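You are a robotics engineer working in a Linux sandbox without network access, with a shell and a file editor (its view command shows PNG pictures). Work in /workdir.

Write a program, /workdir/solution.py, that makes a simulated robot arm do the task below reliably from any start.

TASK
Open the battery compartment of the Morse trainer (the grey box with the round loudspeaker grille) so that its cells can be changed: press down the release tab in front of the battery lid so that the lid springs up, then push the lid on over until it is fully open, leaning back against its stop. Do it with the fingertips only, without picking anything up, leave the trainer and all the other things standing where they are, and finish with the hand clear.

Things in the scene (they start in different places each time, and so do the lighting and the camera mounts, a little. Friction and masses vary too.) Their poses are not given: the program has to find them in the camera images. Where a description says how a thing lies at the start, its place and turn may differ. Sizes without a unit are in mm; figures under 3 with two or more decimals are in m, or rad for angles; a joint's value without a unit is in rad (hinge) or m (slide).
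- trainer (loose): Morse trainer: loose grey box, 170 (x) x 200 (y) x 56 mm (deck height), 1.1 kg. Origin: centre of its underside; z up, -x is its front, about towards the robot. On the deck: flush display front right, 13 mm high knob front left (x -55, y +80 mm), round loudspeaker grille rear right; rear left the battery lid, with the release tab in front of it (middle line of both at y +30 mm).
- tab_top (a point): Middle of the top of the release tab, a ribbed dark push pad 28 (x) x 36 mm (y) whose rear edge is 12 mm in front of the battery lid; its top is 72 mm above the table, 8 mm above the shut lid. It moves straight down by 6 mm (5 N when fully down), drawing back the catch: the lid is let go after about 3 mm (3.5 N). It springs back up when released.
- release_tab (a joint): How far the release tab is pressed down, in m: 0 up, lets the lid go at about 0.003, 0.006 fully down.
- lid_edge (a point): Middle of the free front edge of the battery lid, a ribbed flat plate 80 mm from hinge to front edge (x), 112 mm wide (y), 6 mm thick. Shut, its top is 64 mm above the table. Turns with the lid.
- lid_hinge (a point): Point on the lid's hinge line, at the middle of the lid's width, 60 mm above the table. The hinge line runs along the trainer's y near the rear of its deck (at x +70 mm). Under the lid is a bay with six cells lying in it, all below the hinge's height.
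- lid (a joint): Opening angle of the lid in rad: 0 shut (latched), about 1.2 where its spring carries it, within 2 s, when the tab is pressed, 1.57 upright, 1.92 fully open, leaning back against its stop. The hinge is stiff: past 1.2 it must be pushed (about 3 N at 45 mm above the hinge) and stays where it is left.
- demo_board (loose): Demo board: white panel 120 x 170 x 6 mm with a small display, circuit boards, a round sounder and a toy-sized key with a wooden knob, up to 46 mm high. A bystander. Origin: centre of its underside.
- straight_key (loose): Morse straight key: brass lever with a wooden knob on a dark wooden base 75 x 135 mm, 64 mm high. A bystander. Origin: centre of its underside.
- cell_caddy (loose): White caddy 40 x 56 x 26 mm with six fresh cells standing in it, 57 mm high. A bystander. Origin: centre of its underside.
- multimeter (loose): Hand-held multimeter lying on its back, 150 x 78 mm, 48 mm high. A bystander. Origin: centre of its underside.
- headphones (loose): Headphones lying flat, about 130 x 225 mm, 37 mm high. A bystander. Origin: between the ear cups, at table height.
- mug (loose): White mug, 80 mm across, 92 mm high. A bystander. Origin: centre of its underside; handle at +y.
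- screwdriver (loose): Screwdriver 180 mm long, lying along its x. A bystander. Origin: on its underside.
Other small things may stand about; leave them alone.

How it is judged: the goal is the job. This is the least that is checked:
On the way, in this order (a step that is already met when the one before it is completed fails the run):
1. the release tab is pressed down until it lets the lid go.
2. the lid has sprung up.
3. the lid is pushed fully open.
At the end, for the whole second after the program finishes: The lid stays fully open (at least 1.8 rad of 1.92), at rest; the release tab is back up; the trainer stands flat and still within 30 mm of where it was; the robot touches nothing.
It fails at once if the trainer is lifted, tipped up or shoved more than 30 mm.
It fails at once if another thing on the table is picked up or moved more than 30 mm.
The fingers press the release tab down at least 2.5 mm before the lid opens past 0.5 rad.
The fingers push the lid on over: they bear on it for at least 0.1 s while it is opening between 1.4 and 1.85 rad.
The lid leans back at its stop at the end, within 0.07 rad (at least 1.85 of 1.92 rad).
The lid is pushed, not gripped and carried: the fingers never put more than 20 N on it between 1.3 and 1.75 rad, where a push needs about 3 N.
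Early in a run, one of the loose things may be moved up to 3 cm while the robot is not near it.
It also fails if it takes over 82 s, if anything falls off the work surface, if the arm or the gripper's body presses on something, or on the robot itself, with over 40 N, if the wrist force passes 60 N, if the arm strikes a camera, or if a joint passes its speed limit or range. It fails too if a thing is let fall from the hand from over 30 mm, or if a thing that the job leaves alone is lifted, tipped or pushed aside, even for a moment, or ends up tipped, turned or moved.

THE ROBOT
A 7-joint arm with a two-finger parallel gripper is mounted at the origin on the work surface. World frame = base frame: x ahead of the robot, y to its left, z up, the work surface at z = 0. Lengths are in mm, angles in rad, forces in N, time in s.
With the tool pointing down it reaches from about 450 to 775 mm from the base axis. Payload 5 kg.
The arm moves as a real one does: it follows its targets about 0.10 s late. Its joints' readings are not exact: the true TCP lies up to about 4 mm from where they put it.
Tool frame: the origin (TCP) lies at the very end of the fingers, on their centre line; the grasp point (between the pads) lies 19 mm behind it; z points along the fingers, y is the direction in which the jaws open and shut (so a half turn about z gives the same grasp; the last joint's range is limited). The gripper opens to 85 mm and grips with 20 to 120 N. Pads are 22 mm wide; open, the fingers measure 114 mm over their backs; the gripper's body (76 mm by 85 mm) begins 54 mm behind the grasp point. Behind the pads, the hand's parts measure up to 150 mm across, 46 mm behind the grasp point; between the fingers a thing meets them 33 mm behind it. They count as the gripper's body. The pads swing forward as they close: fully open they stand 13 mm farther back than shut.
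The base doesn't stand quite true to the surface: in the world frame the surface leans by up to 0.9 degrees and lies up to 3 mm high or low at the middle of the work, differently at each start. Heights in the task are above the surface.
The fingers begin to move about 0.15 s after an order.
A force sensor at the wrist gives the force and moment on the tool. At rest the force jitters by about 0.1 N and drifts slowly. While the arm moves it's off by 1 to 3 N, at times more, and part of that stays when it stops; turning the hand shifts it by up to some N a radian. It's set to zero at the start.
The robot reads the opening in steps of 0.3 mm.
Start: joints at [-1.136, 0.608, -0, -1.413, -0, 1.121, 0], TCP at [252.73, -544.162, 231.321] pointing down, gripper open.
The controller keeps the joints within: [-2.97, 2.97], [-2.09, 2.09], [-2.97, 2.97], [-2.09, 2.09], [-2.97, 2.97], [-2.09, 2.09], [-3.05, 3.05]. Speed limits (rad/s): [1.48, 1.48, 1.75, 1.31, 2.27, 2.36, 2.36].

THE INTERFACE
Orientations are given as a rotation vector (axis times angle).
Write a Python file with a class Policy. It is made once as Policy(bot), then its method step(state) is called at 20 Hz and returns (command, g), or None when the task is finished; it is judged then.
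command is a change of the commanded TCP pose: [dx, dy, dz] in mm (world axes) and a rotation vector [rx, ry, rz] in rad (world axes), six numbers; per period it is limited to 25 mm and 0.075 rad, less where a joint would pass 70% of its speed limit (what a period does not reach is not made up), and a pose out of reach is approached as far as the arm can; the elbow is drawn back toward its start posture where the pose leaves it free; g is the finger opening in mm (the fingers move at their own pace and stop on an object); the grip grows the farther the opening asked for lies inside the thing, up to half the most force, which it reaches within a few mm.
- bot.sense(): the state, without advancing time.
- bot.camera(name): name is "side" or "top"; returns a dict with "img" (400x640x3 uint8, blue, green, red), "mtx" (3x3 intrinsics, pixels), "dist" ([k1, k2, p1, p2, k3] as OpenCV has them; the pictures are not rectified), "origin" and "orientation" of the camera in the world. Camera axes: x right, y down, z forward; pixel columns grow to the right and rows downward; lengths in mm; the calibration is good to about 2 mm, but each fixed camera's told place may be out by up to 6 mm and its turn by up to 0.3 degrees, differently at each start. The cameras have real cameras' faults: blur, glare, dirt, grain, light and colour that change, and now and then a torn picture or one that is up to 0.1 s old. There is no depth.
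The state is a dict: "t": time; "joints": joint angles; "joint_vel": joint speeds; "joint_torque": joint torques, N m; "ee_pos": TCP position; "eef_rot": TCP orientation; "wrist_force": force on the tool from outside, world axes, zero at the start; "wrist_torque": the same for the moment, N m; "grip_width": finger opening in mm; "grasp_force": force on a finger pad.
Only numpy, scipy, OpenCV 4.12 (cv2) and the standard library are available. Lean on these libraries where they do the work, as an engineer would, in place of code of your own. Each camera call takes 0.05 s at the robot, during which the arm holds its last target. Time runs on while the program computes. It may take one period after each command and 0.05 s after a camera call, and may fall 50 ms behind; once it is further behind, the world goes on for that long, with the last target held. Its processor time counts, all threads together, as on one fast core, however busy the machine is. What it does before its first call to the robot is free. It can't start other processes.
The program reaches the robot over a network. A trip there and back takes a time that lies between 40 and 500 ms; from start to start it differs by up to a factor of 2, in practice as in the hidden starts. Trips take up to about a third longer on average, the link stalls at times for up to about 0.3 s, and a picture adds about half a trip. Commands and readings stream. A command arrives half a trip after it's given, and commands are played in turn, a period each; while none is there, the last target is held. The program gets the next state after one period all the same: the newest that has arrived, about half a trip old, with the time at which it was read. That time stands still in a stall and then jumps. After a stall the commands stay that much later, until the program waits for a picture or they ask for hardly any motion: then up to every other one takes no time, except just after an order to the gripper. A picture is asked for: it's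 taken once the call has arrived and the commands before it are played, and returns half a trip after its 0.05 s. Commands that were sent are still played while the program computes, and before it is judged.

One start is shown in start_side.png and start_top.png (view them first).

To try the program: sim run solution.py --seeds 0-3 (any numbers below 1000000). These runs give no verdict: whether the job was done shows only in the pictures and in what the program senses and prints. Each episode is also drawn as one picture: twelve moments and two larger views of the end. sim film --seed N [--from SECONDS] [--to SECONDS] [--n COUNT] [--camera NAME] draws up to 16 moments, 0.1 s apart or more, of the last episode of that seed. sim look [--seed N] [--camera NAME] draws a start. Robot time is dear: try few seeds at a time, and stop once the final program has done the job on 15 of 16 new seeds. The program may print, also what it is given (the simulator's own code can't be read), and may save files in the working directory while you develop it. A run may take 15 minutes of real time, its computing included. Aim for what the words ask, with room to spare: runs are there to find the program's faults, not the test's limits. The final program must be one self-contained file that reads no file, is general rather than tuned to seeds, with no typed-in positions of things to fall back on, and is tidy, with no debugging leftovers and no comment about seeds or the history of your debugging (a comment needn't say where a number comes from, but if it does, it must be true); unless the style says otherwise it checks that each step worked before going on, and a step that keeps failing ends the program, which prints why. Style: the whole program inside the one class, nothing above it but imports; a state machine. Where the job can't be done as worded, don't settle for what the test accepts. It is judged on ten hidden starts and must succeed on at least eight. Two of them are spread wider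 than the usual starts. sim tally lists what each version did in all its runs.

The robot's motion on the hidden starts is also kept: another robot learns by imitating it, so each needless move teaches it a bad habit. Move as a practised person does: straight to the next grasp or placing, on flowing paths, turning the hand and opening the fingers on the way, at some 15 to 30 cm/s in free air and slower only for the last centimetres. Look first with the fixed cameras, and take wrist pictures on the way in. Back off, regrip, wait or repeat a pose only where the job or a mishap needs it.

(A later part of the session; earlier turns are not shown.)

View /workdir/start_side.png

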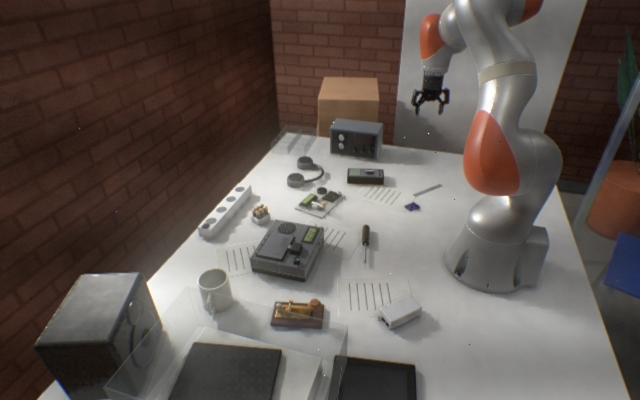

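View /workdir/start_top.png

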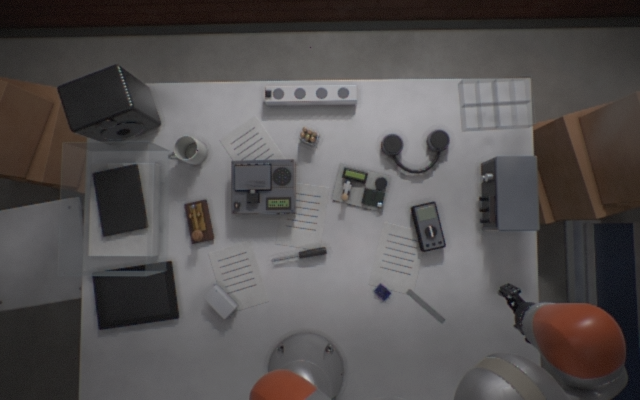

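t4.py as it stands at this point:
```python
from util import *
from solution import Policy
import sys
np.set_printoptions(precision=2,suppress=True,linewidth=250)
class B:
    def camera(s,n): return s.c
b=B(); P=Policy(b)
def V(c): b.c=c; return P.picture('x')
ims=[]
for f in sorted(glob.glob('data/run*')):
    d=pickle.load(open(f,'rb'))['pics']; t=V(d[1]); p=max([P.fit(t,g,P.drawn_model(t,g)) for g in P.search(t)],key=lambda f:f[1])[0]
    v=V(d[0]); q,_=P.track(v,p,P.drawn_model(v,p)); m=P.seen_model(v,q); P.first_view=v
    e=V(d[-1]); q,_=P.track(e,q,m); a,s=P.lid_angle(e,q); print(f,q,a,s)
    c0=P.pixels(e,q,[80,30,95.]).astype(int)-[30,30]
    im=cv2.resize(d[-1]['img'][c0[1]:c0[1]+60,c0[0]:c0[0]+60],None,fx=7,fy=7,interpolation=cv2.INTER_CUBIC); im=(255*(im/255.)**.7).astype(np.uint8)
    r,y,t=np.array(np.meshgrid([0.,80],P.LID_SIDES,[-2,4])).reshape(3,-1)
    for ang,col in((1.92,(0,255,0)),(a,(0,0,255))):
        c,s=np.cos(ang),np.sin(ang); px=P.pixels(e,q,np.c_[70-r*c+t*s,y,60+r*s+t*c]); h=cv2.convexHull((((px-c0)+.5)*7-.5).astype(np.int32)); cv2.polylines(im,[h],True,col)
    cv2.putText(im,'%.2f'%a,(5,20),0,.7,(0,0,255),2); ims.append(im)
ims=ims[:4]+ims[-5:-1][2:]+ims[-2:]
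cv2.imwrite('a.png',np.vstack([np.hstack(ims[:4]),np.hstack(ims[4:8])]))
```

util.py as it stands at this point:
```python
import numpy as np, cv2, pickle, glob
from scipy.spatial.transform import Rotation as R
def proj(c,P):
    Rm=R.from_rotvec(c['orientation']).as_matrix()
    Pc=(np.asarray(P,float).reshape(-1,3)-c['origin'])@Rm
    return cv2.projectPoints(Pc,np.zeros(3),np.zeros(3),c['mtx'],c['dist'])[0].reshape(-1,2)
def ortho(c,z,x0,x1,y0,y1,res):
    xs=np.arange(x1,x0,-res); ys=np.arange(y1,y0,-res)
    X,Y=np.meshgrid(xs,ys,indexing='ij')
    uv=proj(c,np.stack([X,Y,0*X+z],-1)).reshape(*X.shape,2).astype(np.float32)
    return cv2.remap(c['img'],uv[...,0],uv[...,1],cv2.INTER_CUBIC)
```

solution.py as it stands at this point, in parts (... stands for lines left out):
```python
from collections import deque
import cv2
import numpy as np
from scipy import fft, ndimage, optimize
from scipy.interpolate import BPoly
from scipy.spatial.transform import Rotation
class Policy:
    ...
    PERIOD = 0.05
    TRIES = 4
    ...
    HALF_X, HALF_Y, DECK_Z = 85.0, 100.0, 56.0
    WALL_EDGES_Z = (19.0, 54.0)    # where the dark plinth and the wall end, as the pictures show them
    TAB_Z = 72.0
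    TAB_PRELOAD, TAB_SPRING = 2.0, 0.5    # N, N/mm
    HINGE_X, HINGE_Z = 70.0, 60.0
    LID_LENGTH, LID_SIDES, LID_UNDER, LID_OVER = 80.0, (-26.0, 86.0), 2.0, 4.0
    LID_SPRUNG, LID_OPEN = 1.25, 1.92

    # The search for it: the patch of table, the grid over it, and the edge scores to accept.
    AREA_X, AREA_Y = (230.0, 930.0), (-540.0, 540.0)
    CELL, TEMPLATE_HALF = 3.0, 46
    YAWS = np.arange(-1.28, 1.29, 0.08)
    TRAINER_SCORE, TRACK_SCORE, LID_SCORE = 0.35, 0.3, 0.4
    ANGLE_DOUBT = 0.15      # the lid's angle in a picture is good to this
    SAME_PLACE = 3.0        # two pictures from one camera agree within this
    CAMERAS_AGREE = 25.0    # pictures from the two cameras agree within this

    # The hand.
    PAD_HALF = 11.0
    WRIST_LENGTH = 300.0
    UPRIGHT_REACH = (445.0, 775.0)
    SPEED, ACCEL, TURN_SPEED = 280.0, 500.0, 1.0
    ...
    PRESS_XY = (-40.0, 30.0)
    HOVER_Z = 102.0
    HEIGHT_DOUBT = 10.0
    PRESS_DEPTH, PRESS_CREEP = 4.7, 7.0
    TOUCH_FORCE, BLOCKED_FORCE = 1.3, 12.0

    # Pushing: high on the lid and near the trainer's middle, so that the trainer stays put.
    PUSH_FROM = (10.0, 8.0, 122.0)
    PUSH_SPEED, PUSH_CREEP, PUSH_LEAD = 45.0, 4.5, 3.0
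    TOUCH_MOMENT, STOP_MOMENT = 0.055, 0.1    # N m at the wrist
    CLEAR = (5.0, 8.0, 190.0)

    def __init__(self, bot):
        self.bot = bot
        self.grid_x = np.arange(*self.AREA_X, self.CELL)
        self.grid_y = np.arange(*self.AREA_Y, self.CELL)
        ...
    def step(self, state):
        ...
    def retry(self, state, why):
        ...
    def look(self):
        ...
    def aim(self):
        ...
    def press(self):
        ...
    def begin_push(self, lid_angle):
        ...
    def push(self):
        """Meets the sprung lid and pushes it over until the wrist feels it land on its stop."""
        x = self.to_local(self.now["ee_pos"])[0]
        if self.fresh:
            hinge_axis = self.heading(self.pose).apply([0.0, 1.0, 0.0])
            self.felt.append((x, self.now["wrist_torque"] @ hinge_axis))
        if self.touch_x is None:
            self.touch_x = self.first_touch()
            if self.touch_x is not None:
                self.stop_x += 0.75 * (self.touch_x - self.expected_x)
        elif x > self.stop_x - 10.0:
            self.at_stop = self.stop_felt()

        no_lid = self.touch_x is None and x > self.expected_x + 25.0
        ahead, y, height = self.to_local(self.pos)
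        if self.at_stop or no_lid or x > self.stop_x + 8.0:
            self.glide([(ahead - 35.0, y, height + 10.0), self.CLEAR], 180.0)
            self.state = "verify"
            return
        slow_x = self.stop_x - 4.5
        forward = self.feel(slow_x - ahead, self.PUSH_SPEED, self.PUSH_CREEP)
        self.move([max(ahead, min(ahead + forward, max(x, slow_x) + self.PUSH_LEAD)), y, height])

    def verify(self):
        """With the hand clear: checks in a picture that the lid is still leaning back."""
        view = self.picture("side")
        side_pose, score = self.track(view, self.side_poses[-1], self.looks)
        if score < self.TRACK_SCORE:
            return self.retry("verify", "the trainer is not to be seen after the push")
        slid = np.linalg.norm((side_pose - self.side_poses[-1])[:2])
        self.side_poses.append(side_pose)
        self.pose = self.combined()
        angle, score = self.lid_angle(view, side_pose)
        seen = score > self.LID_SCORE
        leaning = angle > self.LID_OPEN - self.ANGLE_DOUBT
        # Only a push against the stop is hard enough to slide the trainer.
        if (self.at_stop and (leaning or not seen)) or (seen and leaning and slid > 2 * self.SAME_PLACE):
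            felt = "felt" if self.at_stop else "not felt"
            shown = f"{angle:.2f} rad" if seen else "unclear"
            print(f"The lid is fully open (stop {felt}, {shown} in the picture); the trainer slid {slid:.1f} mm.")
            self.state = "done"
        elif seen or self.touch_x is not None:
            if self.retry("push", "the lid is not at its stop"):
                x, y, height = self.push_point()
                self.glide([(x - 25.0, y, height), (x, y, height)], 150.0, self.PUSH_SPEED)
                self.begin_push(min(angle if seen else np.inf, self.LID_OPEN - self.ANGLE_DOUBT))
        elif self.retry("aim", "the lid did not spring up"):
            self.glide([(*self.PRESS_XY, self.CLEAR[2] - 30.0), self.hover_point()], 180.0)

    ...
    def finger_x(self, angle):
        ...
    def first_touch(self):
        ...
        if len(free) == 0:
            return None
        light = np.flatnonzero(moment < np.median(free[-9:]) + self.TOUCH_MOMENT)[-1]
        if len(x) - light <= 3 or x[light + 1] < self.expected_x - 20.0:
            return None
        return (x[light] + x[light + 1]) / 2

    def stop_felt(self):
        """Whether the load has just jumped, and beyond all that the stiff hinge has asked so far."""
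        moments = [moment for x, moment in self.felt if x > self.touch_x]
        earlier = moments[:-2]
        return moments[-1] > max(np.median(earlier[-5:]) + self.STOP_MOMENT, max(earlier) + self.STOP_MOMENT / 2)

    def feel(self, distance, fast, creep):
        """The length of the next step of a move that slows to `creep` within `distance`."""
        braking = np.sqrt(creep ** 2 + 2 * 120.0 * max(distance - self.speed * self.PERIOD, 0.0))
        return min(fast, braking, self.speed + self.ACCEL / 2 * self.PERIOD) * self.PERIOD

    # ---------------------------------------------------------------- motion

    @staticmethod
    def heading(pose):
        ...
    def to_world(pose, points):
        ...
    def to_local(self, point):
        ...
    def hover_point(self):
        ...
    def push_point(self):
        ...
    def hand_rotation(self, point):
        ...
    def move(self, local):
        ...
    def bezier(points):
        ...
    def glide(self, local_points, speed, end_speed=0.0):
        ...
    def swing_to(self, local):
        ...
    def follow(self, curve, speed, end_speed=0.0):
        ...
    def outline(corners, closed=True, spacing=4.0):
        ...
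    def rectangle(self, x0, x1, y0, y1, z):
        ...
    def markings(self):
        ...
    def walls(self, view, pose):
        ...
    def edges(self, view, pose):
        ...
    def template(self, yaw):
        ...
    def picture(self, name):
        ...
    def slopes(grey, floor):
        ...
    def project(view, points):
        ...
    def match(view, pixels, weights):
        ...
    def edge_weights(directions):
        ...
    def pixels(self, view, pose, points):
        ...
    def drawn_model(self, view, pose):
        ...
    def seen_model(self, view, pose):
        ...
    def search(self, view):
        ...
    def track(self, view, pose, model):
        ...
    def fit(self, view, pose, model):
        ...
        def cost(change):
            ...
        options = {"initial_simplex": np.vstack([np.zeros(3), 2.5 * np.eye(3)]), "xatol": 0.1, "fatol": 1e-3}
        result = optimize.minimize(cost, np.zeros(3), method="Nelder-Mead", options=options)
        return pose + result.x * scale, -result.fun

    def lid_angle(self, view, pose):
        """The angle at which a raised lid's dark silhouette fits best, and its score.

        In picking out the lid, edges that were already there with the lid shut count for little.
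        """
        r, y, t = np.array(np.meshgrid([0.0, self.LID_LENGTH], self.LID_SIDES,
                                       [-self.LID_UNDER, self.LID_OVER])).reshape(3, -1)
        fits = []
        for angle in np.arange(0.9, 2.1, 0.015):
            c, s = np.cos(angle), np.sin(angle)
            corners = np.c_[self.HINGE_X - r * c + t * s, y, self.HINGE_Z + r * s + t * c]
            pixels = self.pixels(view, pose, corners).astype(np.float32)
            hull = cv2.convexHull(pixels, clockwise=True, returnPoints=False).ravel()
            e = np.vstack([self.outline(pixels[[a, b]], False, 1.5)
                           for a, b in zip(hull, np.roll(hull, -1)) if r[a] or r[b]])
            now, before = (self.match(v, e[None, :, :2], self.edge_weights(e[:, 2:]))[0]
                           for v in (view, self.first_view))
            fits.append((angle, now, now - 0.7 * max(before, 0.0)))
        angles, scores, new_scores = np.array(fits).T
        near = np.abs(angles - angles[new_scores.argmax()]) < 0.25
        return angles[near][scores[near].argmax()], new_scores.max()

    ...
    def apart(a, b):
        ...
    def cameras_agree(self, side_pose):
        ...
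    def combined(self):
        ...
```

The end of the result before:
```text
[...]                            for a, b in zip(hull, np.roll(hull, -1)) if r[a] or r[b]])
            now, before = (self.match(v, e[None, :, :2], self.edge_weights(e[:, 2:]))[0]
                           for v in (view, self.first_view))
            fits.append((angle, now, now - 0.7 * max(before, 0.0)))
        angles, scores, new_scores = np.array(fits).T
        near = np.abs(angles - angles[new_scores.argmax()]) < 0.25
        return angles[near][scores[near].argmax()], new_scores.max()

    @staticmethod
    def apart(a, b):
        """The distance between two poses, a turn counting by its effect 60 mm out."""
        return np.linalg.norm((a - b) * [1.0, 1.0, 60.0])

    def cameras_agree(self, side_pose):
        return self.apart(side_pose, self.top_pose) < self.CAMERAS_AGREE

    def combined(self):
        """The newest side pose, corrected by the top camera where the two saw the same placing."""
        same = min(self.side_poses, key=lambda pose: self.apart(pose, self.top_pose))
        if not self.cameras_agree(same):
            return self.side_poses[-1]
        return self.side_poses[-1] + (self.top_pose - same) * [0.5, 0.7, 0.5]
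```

```bash
cd /workdir; python3 - <<'E'
s=open('solution.py').read()
def rep(a,b):
    global s
    assert s.count(a)==1,a
    s=s.replace(a,b)
rep('''            now, before = (self.match(v, e[None, :, :2], self.edge_weights(e[:, 2:]))[0]
                           for v in (view, self.first_view))
            fits.append((angle, now, now - 0.7 * max(before, 0.0)))
        angles, scores, new_scores = np.array(fits).T
        near = np.abs(angles - angles[new_scores.argmax()]) < 0.25
        return angles[near][scores[near].argmax()], new_scores.max()
''','''            contrast, now, before = (self.match(v, e[None, :, :2], self.edge_weights(e[:, 2:]))[0]
                                     for v in (plain, view, self.first_view))
            fits.append((angle, contrast, now - 0.7 * max(before, 0.0)))
        angles, contrasts, scores = np.array(fits).T
        near = np.abs(angles - angles[scores.argmax()]) < 0.25
        return angles[near][contrasts[near].argmax()], scores.max()
''')
rep('''        fits = []
        for angle''','''        plain = {"slope": self.slopes(np.exp(view["grey"]), 255.0)}
        fits = []
        for angle''')
rep("with the lid shut count for little.\n","with the lid shut count for little;\n        its angle is then read where the outline has the most contrast.\n")
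open('solution.py','w').write(s)
E
python3 t4.py
```

```text
data/run_1799218748756155725.pkl [564.33 -87.55   0.15] 1.8750000000000009 0.8327676057815552
data/run_1799218749089493254.pkl [523.33 165.19  -0.43] 1.890000000000001 0.9339640736579895
data/run_1799218749193251442.pkl [474.76 154.77  -0.31] 1.9050000000000007 0.9270801544189453
data/run_1799218749371240128.pkl [ 616.32 -136.9     0.2 ] 1.935000000000001 0.7783466577529907
data/run_1799218890807443185.pkl [564.04 -87.54   0.16] 1.890000000000001 0.8299409747123718
data/run_1799218957865764420.pkl [474.88 154.72  -0.31] 1.9050000000000007 0.9266220331192017
data/run_1799218958787021794.pkl [ 616.4  -136.45    0.2 ] 1.9200000000000008 0.7881983518600464
data/run_1799219021637560854.pkl [512.32 208.52   0.05] 1.935000000000001 0.8915390968322754
data/run_1799219459778754554.pkl [577.71 128.08  -0.15] 1.890000000000001 0.8201128244400024
```

```bash
cd /workdir; sed -i 's/ANGLE_DOUBT = 0.15      #/ANGLE_DOUBT = 0.1       #/' solution.py; sim run solution.py --seeds 200-207 | grep -v -e drawn -e printed
```

```text
seed 200: ran (15.01 s, 0.25 s of it while the program computed)
  peaks (forces smoothed over 0.04 s; joint_speed as a share of its limit): {'wrist_N': 4.07, 'joint_speed': 0.31}
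    The lid is fully open (stop felt, 1.89 rad in the picture); the trainer slid 1.2 mm.
seed 201: ran (15.34 s, 0.22 s of it while the program computed)
  peaks (forces smoothed over 0.04 s; joint_speed as a share of its limit): {'wrist_N': 4.08, 'joint_speed': 0.33}
    The lid is fully open (stop felt, 1.89 rad in the picture); the trainer slid 0.7 mm.
seed 202: ran (16.12 s, 0.21 s of it while the program computed)
  peaks (forces smoothed over 0.04 s; joint_speed as a share of its limit): {'wrist_N': 4.15, 'joint_speed': 0.32}
    The lid is fully open (stop felt, 1.88 rad in the picture); the trainer slid 0.7 mm.
seed 203: ran (15.77 s, 0.21 s of it while the program computed)
  peaks (forces smoothed over 0.04 s; joint_speed as a share of its limit): {'wrist_N': 4.87, 'joint_speed': 0.33}
    The lid is fully open (stop felt, 1.89 rad in the picture); the trainer slid 2.1 mm.
seed 204: ran (15.96 s, 0.2 s of it while the program computed)
  peaks (forces smoothed over 0.04 s; joint_speed as a share of its limit): {'wrist_N': 4.15, 'joint_speed': 0.38}
    The lid is fully open (stop felt, 1.92 rad in the picture); the trainer slid 2.0 mm.
seed 205: ran (16.49 s, 0.26 s of it while the program computed)
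  peaks (forces smoothed over 0.04 s; joint_speed as a share of its limit): {'wrist_N': 4.24, 'joint_speed': 0.31}
    The lid is fully open (stop felt, 1.83 rad in the picture); the trainer slid 1.5 mm.
seed 206: ran (17.54 s, 0.29 s of it while the program computed)
  peaks (forces smoothed over 0.04 s; joint_speed as a share of its limit): {'wrist_N': 4.06, 'joint_speed': 0.32}
    The lid is fully open (stop felt, 1.91 rad in the picture); the trainer slid 2.4 mm.
seed 207: ran (16.74 s, 0.28 s of it while the program computed)
  peaks (forces smoothed over 0.04 s; joint_speed as a share of its limit): {'wrist_N': 4.33, 'joint_speed': 0.3}
    The lid is fully open (stop felt, 1.92 rad in the picture); the trainer slid 0.8 mm.
8 run
```

```bash
cd /workdir; sim run solution.py --seeds 208-215 | grep -v -e drawn -e printed
python3 - <<'E'
import cv2,glob,numpy as np
ims=[]
for s in range(200,216):
    im=cv2.imread(sorted(glob.glob(f'/workdir/pics/film_*_{s}.png'))[-1])[675:,600:][150:350,150:390]
    im=cv2.resize(im,None,fx=2,fy=2,interpolation=cv2.INTER_CUBIC); cv2.putText(im,str(s),(5,22),0,.8,(0,255,255),2); ims.append(im)
cv2.imwrite('/workdir/a.png',np.vstack([np.hstack(ims[i:i+4]) for i in range(0,16,4)]))
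E
```

View /workdir/a.png

```text
seed 208: ran (15.63 s, 0.23 s of it while the program computed)
  peaks (forces smoothed over 0.04 s; joint_speed as a share of its limit): {'wrist_N': 4.31, 'joint_speed': 0.32}
    The lid is fully open (stop felt, 1.94 rad in the picture); the trainer slid 2.2 mm.
seed 209: ran (14.89 s, 0.24 s of it while the program computed)
  peaks (forces smoothed over 0.04 s; joint_speed as a share of its limit): {'wrist_N': 4.25, 'joint_speed': 0.36}
    The lid is fully open (stop felt, 1.91 rad in the picture); the trainer slid 1.2 mm.
seed 210: ran (16.18 s, 0.23 s of it while the program computed)
  peaks (forces smoothed over 0.04 s; joint_speed as a share of its limit): {'wrist_N': 4.09, 'joint_speed': 0.33}
    The lid is fully open (stop felt, 1.95 rad in the picture); the trainer slid 2.0 mm.
seed 211: ran (18.39 s, 0.46 s of it while the program computed)
  peaks (forces smoothed over 0.04 s; joint_speed as a share of its limit): {'wrist_N': 4.39, 'joint_speed': 0.34}
    The lid is fully open (stop felt, 1.91 rad in the picture); the trainer slid 2.7 mm.
seed 212: ran (13.97 s, 0.21 s of it while the program computed)
  peaks (forces smoothed over 0.04 s; joint_speed as a share of its limit): {'wrist_N': 4.19, 'joint_speed': 0.34}
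    The lid is fully open (stop felt, 1.86 rad in the picture); the trainer slid 1.7 mm.
seed 213: ran (15.76 s, 0.31 s of it while the program computed)
  peaks (forces smoothed over 0.04 s; joint_speed as a share of its limit): {'wrist_N': 4.19, 'joint_speed': 0.29}
    The lid is fully open (stop felt, 1.89 rad in the picture); the trainer slid 2.7 mm.
seed 214: ran (15.47 s, 0.18 s of it while the program computed)
  peaks (forces smoothed over 0.04 s; joint_speed as a share of its limit): {'wrist_N': 4.05, 'joint_speed': 0.33}
    The lid is fully open (stop felt, 1.88 rad in the picture); the trainer slid 2.0 mm.
seed 215: ran (16.59 s, 0.16 s of it while the program computed)
  peaks (forces smoothed over 0.04 s; joint_speed as a share of its limit): {'wrist_N': 4.39, 'joint_speed': 0.35}
    The lid is fully open (stop felt, 1.94 rad in the picture); the trainer slid 2.4 mm.
8 run
```

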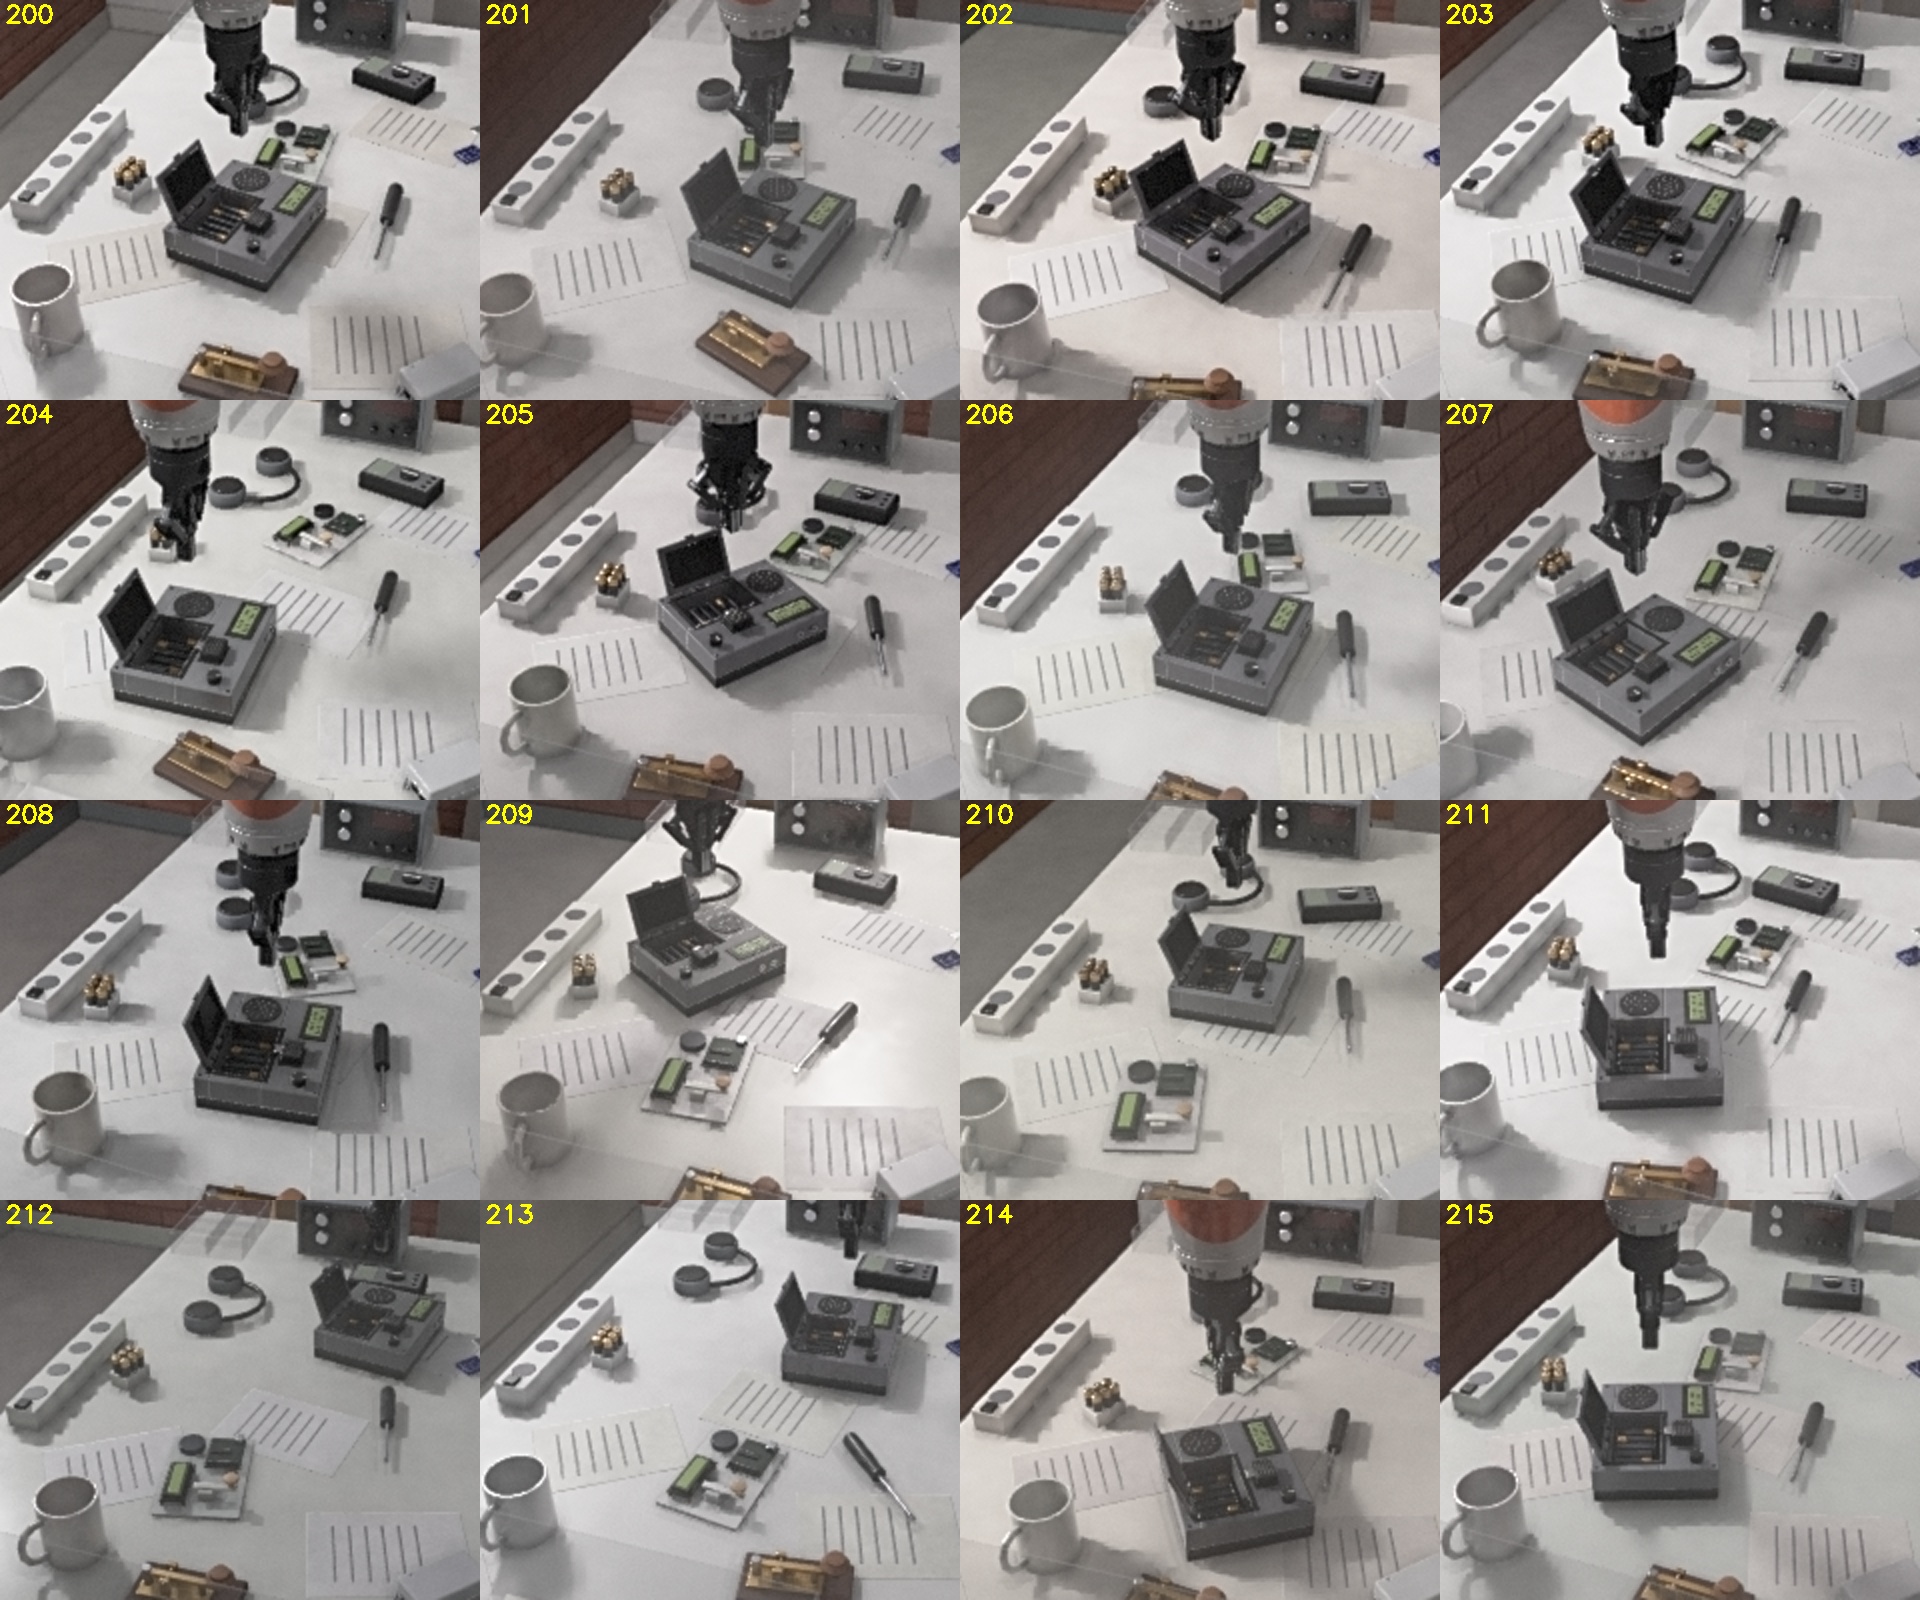

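```bash
cd /workdir; python3 - <<'E'
from util import *
for f in sorted(glob.glob('data/run*')):
    d=pickle.load(open(f,'rb')); p=d['pose']; Rz=R.from_rotvec([0,0,p[2]]).as_matrix()
    a=np.array([(((l['ee_pos']-[*p[:2],0])@Rz)[0],(l['wrist_torque']@Rz)[1],l['tag']=='push') for l in d['log']])
    q=a[a[:,2]>0]; b=np.median(q[(q[:,0]>8)&(q[:,0]<20),1]); print('hinge peak %.2f  stop %.2f'%(q[:-3,1].max()-b,np.sort(a[a[:,0]>70,1])[-4]-b))
s=open('solution.py').read()
def rep(a,b):
    global s
    assert s.count(a)==1,a
    s=s.replace(a,b)
rep("ANGLE_DOUBT = 0.1       #","ANGLE_DOUBT = 0.2       #")
rep("TOUCH_MOMENT, STOP_MOMENT = 0.055, 0.1    # N m at the wrist","TOUCH_MOMENT, STOP_JUMP, STOP_MOMENT = 0.055, 0.1, 0.58    # N m at the wrist")
i=s.index("    def stop_felt"); j=s.index("    def feel(")
s=s[:i]+'''    def stop_felt(self):
        """Whether the load has jumped beyond what the hinge has asked so far, or is more than it can ask."""
        x, moment = np.array(self.felt).T
        load = moment[x > self.touch_x] - np.median(moment[x < self.touch_x][-9:])
        earlier = load[:-2]
        jumped = load[-1] > max(np.median(earlier[-5:]) + self.STOP_JUMP, earlier.max() + self.STOP_JUMP / 2)
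        return jumped or load[-3:].min() > self.STOP_MOMENT

'''+s[j:]
rep('''                self.begin_push(min(angle if seen else np.inf, self.LID_OPEN - self.ANGLE_DOUBT))''','''                self.begin_push(min(angle, self.LID_OPEN) if seen else self.LID_OPEN - self.ANGLE_DOUBT)''')
rep("        elif x > self.stop_x - 10.0:\n","        elif x > min(self.stop_x, self.finger_x(self.LID_OPEN)) - 10.0 and self.slow(x):\n") if False else None
open('solution.py','w').write(s)
E
cat > f3.txt <<'E'

_B2=Policy
class Policy(_B2):
    n=0
    def look(s):
        super().look(); d=np.array([20,-20,.1]); s.top_pose=s.top_pose+d; s.side_poses[0]=s.side_poses[0]+d; s.pose=s.combined(); s.path.clear(); s.swing_to(s.hover_point())
    def lid_angle(s,*a):
        r=super().lid_angle(*a); s.n+=1
        return (1.7,r[1]) if s.n==1 else r
E
cat solution.py tail.txt f3.txt > f3.py; sim run f3.py --seeds 205
```

```text
hinge peak 0.38  stop 0.72
hinge peak 0.37  stop 0.76
hinge peak 0.38  stop 0.82
hinge peak 0.36  stop 0.79
hinge peak 0.38  stop 0.78
hinge peak 0.35  stop 0.82
hinge peak 0.37  stop 0.80
hinge peak 0.36  stop 0.65
hinge peak 0.35  stop 0.81
seed 205: ran (24.16 s, 0.42 s of it while the program computed)
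  peaks (forces smoothed over 0.04 s; joint_speed as a share of its limit): {'wrist_N': 4.98, 'joint_speed': 0.3}
  printed:
      look t=0.0 side [549.26  48.36  -0.63] 0.75 top [545.59  46.04  -0.63]
      aim t=4.8 side [549.33  48.57  -0.63] 0.99 top [565.59  26.04  -0.53]
    Trying again: the trainer has moved since the last picture.
      aim t=4.8 side [549.29  48.62  -0.63] 0.99 top [565.59  26.04  -0.53]
      lift 1.4 touch 27.7 stop felt True at 78.5 pred 76.5 nominal 79.6 lead 2.7 M [0.33 0.33 0.33 0.68]
      verify t=15.9 side [550.61  47.45  -0.64] 0.87 top [565.59  26.04  -0.53]
      lid 1.83 score 0.80 moved 1.8
    Trying again: the lid is not at its stop.
      lift 1.4 touch 78.5 stop felt True at 79.7 pred 89.6 nominal 79.6 lead 5.1 M [0.97 0.93 0.93 0.93]
      verify t=21.9 side [555.35  44.49  -0.64] 0.86 top [565.59  26.04  -0.53]
      lid 1.83 score 0.80 moved 5.6
    The lid is fully open (stop felt, 1.83 rad in the picture); the trainer slid 5.6 mm.
      id 1799219737746426054
seed 205 drawn, picture: /workdir/pics/film_42_205.png
1 run
```

```bash
cd /workdir; python3 - <<'E'
s=open('solution.py').read()
s=s.replace("        earlier = load[:-2]\n","        if len(load) < 3:\n            return False\n        earlier = load[:-2]\n")
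open('solution.py','w').write(s)
E
sim run solution.py --seeds 300-307 | grep -v -e drawn -e printed
```

```text
seed 300: ran (15.61 s, 0.29 s of it while the program computed)
  peaks (forces smoothed over 0.04 s; joint_speed as a share of its limit): {'wrist_N': 4.31, 'joint_speed': 0.31}
    The lid is fully open (stop felt, 1.91 rad in the picture); the trainer slid 1.7 mm.
seed 301: ran (16.08 s, 0.3 s of it while the program computed)
  peaks (forces smoothed over 0.04 s; joint_speed as a share of its limit): {'wrist_N': 4.42, 'joint_speed': 0.33}
    The lid is fully open (stop felt, 1.95 rad in the picture); the trainer slid 2.1 mm.
seed 302: ran (14.77 s, 0.29 s of it while the program computed)
  peaks (forces smoothed over 0.04 s; joint_speed as a share of its limit): {'wrist_N': 4.18, 'joint_speed': 0.29}
    The lid is fully open (stop felt, 1.91 rad in the picture); the trainer slid 2.0 mm.
seed 303: ran (14.6 s, 0.33 s of it while the program computed)
  peaks (forces smoothed over 0.04 s; joint_speed as a share of its limit): {'wrist_N': 4.18, 'joint_speed': 0.4}
    The lid is fully open (stop felt, 1.98 rad in the picture); the trainer slid 0.5 mm.
seed 304: ran (16.03 s, 0.3 s of it while the program computed)
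  peaks (forces smoothed over 0.04 s; joint_speed as a share of its limit): {'wrist_N': 4.21, 'joint_speed': 0.32}
    The lid is fully open (stop felt, 1.95 rad in the picture); the trainer slid 2.3 mm.
seed 305: ran (15.47 s, 0.21 s of it while the program computed)
  peaks (forces smoothed over 0.04 s; joint_speed as a share of its limit): {'wrist_N': 4.09, 'joint_speed': 0.33}
    The lid is fully open (stop felt, 1.92 rad in the picture); the trainer slid 2.9 mm.
seed 306: ran (16.29 s, 0.38 s of it while the program computed)
  peaks (forces smoothed over 0.04 s; joint_speed as a share of its limit): {'wrist_N': 4.38, 'joint_speed': 0.32}
    The lid is fully open (stop felt, 1.91 rad in the picture); the trainer slid 3.2 mm.
seed 307: ran (16.29 s, 0.33 s of it while the program computed)
  peaks (forces smoothed over 0.04 s; joint_speed as a share of its limit): {'wrist_N': 4.42, 'joint_speed': 0.39}
    The lid is fully open (stop felt, 1.92 rad in the picture); the trainer slid 2.2 mm.
8 run
```

```bash
cd /workdir; sim run solution.py --seeds 308-315 | grep -v -e drawn -e printed; sim tally
python3 - <<'E'
import cv2,glob,numpy as np
ims=[]
for s in range(300,316):
    im=cv2.imread(sorted(glob.glob(f'/workdir/pics/film_*_{s}.png'))[-1])[675:,600:][150:350,150:390]
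    im=cv2.resize(im,None,fx=2,fy=2,interpolation=cv2.INTER_CUBIC); cv2.putText(im,str(s),(5,22),0,.8,(0,255,255),2); ims.append(im)
cv2.imwrite('/workdir/a.png',np.vstack([np.hstack(ims[i:i+4]) for i in range(0,16,4)]))
E
```

View /workdir/a.png

```text
seed 308: ran (15.52 s, 0.48 s of it while the program computed)
  peaks (forces smoothed over 0.04 s; joint_speed as a share of its limit): {'wrist_N': 4.22, 'joint_speed': 0.3}
    The lid is fully open (stop felt, 1.89 rad in the picture); the trainer slid 1.6 mm.
seed 309: ran (15.28 s, 0.28 s of it while the program computed)
  peaks (forces smoothed over 0.04 s; joint_speed as a share of its limit): {'wrist_N': 7.08, 'joint_speed': 0.32}
    The lid is fully open (stop felt, 1.89 rad in the picture); the trainer slid 2.2 mm.
seed 310: ran (18.7 s, 0.46 s of it while the program computed)
  peaks (forces smoothed over 0.04 s; joint_speed as a share of its limit): {'wrist_N': 4.79, 'joint_speed': 0.31}
    The lid is fully open (stop felt, 1.89 rad in the picture); the trainer slid 2.1 mm.
seed 311: ran (16.1 s, 0.33 s of it while the program computed)
  peaks (forces smoothed over 0.04 s; joint_speed as a share of its limit): {'wrist_N': 4.31, 'joint_speed': 0.39}
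    The lid is fully open (stop felt, 1.94 rad in the picture); the trainer slid 2.6 mm.
seed 312: ran (16.75 s, 0.19 s of it while the program computed)
  peaks (forces smoothed over 0.04 s; joint_speed as a share of its limit): {'wrist_N': 4.8, 'joint_speed': 0.33}
    The lid is fully open (stop felt, 1.89 rad in the picture); the trainer slid 1.6 mm.
seed 313: ran (17.01 s, 0.44 s of it while the program computed)
  peaks (forces smoothed over 0.04 s; joint_speed as a share of its limit): {'wrist_N': 4.79, 'joint_speed': 0.32}
    The lid is fully open (stop felt, 1.92 rad in the picture); the trainer slid 1.9 mm.
seed 314: ran (14.21 s, 0.11 s of it while the program computed)
  peaks (forces smoothed over 0.04 s; joint_speed as a share of its limit): {'wrist_N': 4.25, 'joint_speed': 0.34}
    The lid is fully open (stop felt, 1.89 rad in the picture); the trainer slid 0.9 mm.
seed 315: ran (15.83 s, 0.4 s of it while the program computed)
  peaks (forces smoothed over 0.04 s; joint_speed as a share of its limit): {'wrist_N': 4.42, 'joint_speed': 0.33}
    The lid is fully open (stop felt, 1.94 rad in the picture); the trainer slid 1.3 mm.
8 run
version 1, cap.py: 4 runs, on seeds 0-3; peak wrist force 0 N, highest fall 0 mm, largest shift of a thing to be left alone 0 mm
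version 2, exp.py: 2 runs, on seeds 0-1; peak wrist force 61 N, highest fall 0 mm, largest shift of a thing to be left alone 0 mm
version 3, exp.py: 2 runs, on seeds 0-1; peak wrist force 5 N, highest fall 0 mm, largest shift of a thing to be left alone 14 mm
version 4, dev.py: 4 runs, on seeds 0-3; peak wrist force 5 N, highest fall 0 mm, largest shift of a thing to be left alone 2 mm
version 5, probe.py: 1 runs, on seeds 3; peak wrist force 4 N, highest fall 0 mm, largest shift of a thing to be left alone 3 mm
version 6, f1.py: 2 runs, on seeds 1-2; peak wrist force 6 N, highest fall 0 mm, largest shift of a thing to be left alone 2 mm
version 7, f2.py: 1 runs, on seeds 4; peak wrist force 5 N, highest fall 0 mm, largest shift of a thing to be left alone 2 mm
version 8, solution.py: 8 runs, on seeds 100-107; peak wrist force 5 N, highest fall 0 mm, largest shift of a thing to be left alone 2 mm
version 9, probe.py: 1 runs, on seeds 105; peak wrist force 4 N, highest fall 0 mm, largest shift of a thing to be left alone 4 mm
version 10, solution.py: 16 runs, on seeds 200-215; peak wrist force 5 N, highest fall 0 mm, largest shift of a thing to be left alone 2 mm
version 11, f3.py: 1 runs, on seeds 205; peak wrist force 5 N, highest fall 0 mm, largest shift of a thing to be left alone 7 mm
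version 12, solution.py as it stands: 16 runs, on seeds 300-315; peak wrist force 7 N, highest fall 0 mm, largest shift of a thing to be left alone 2 mm
```

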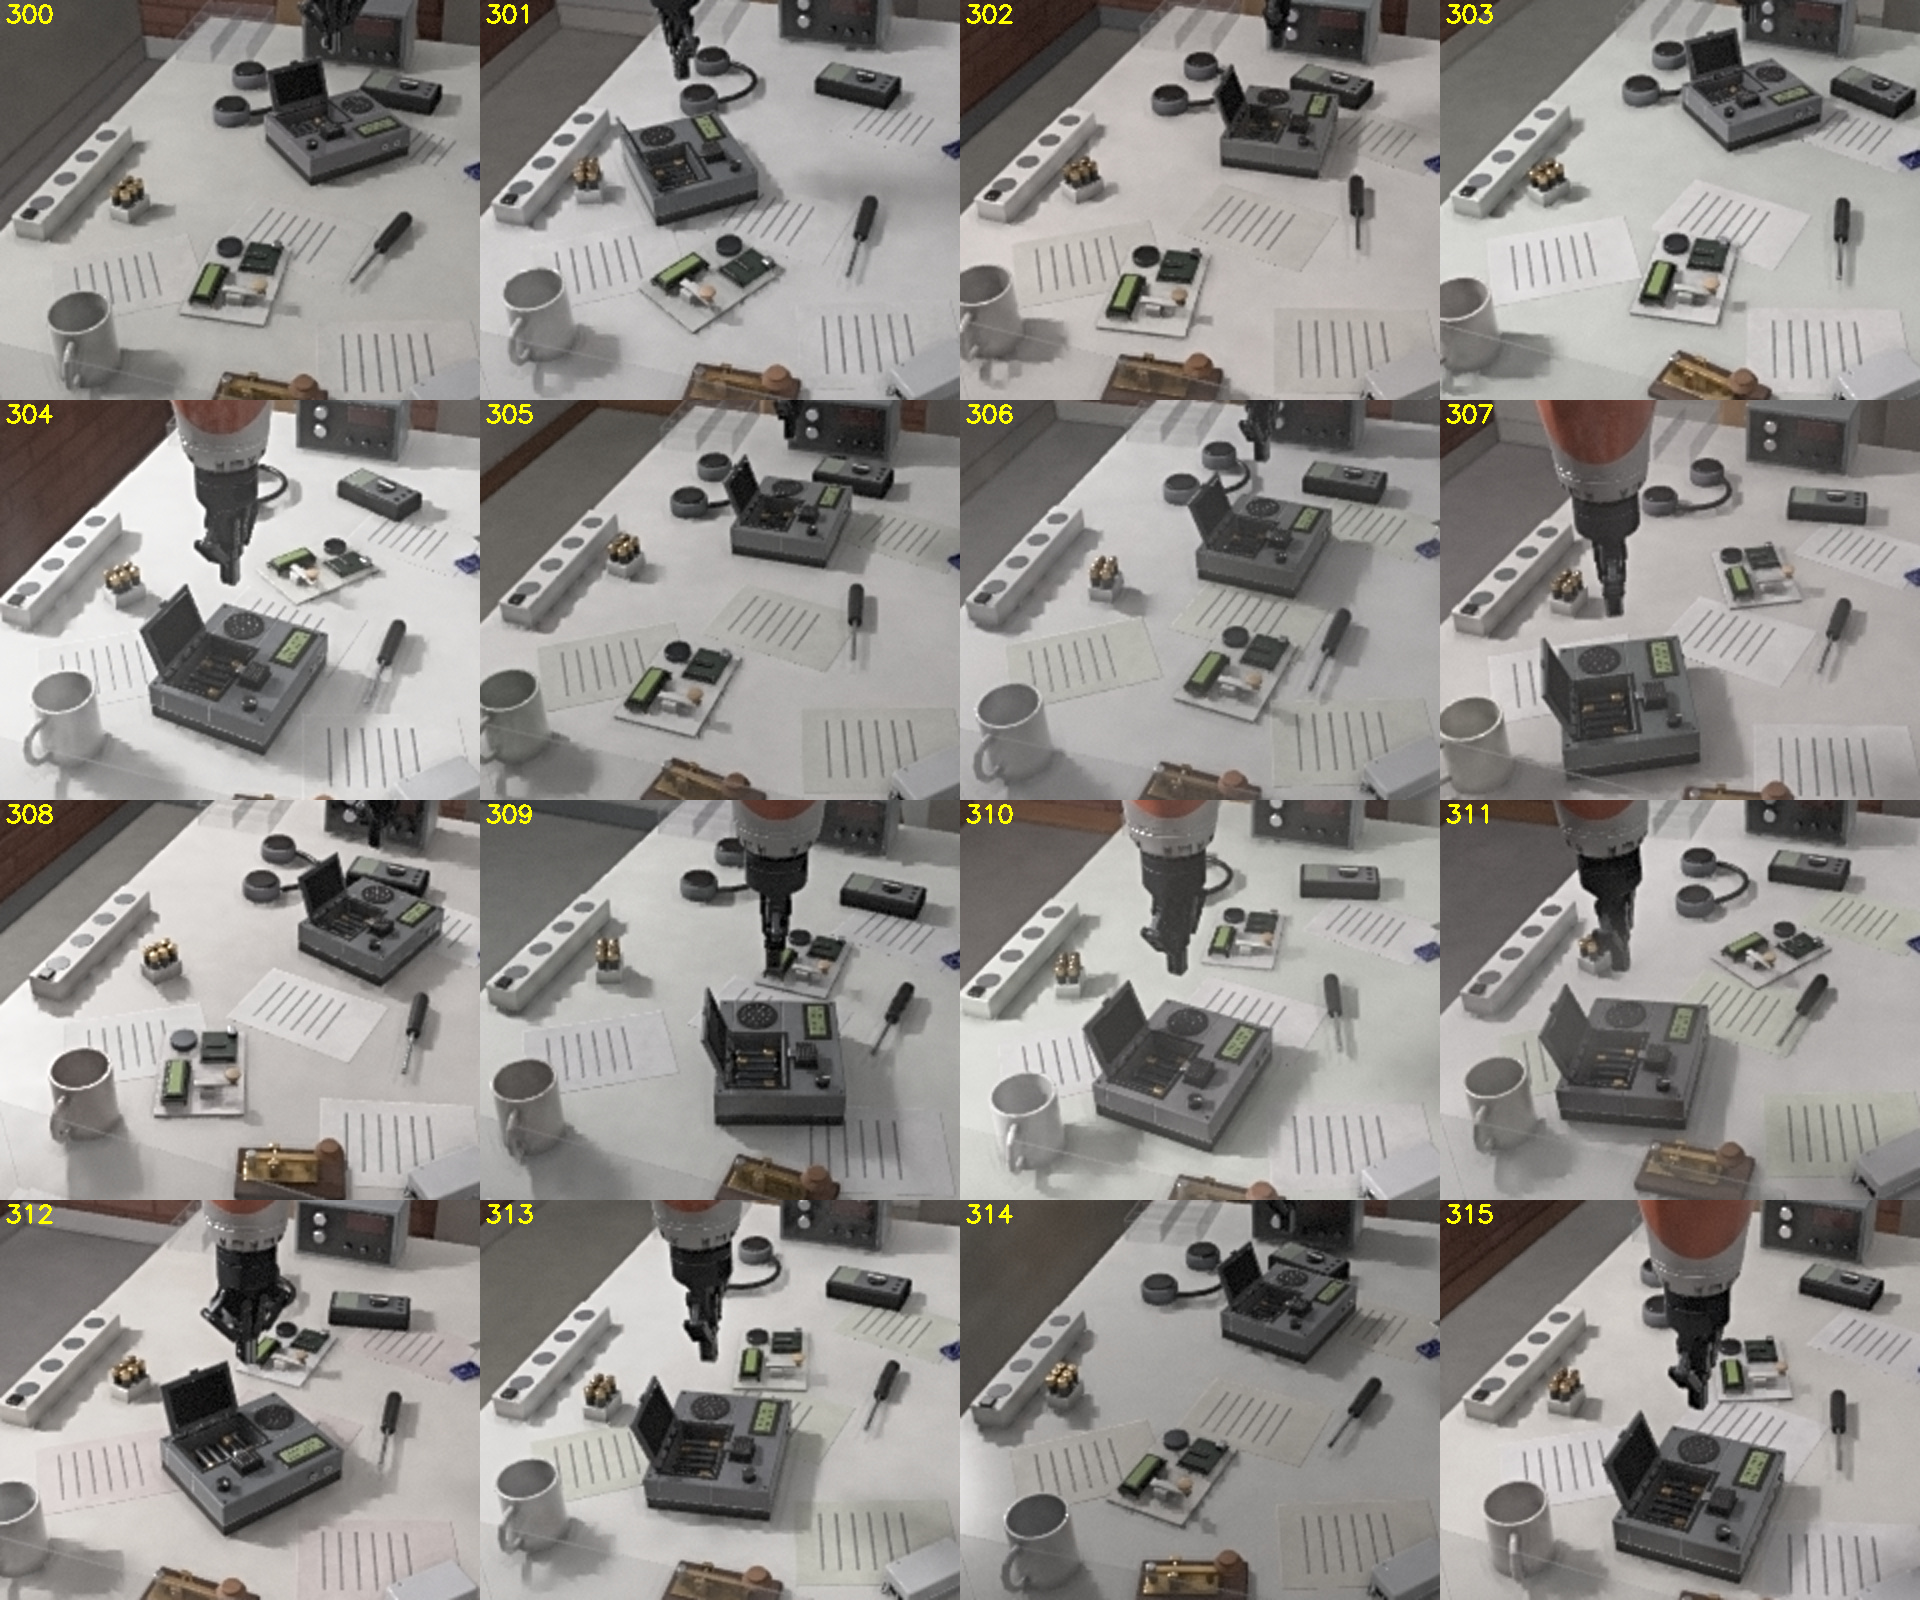

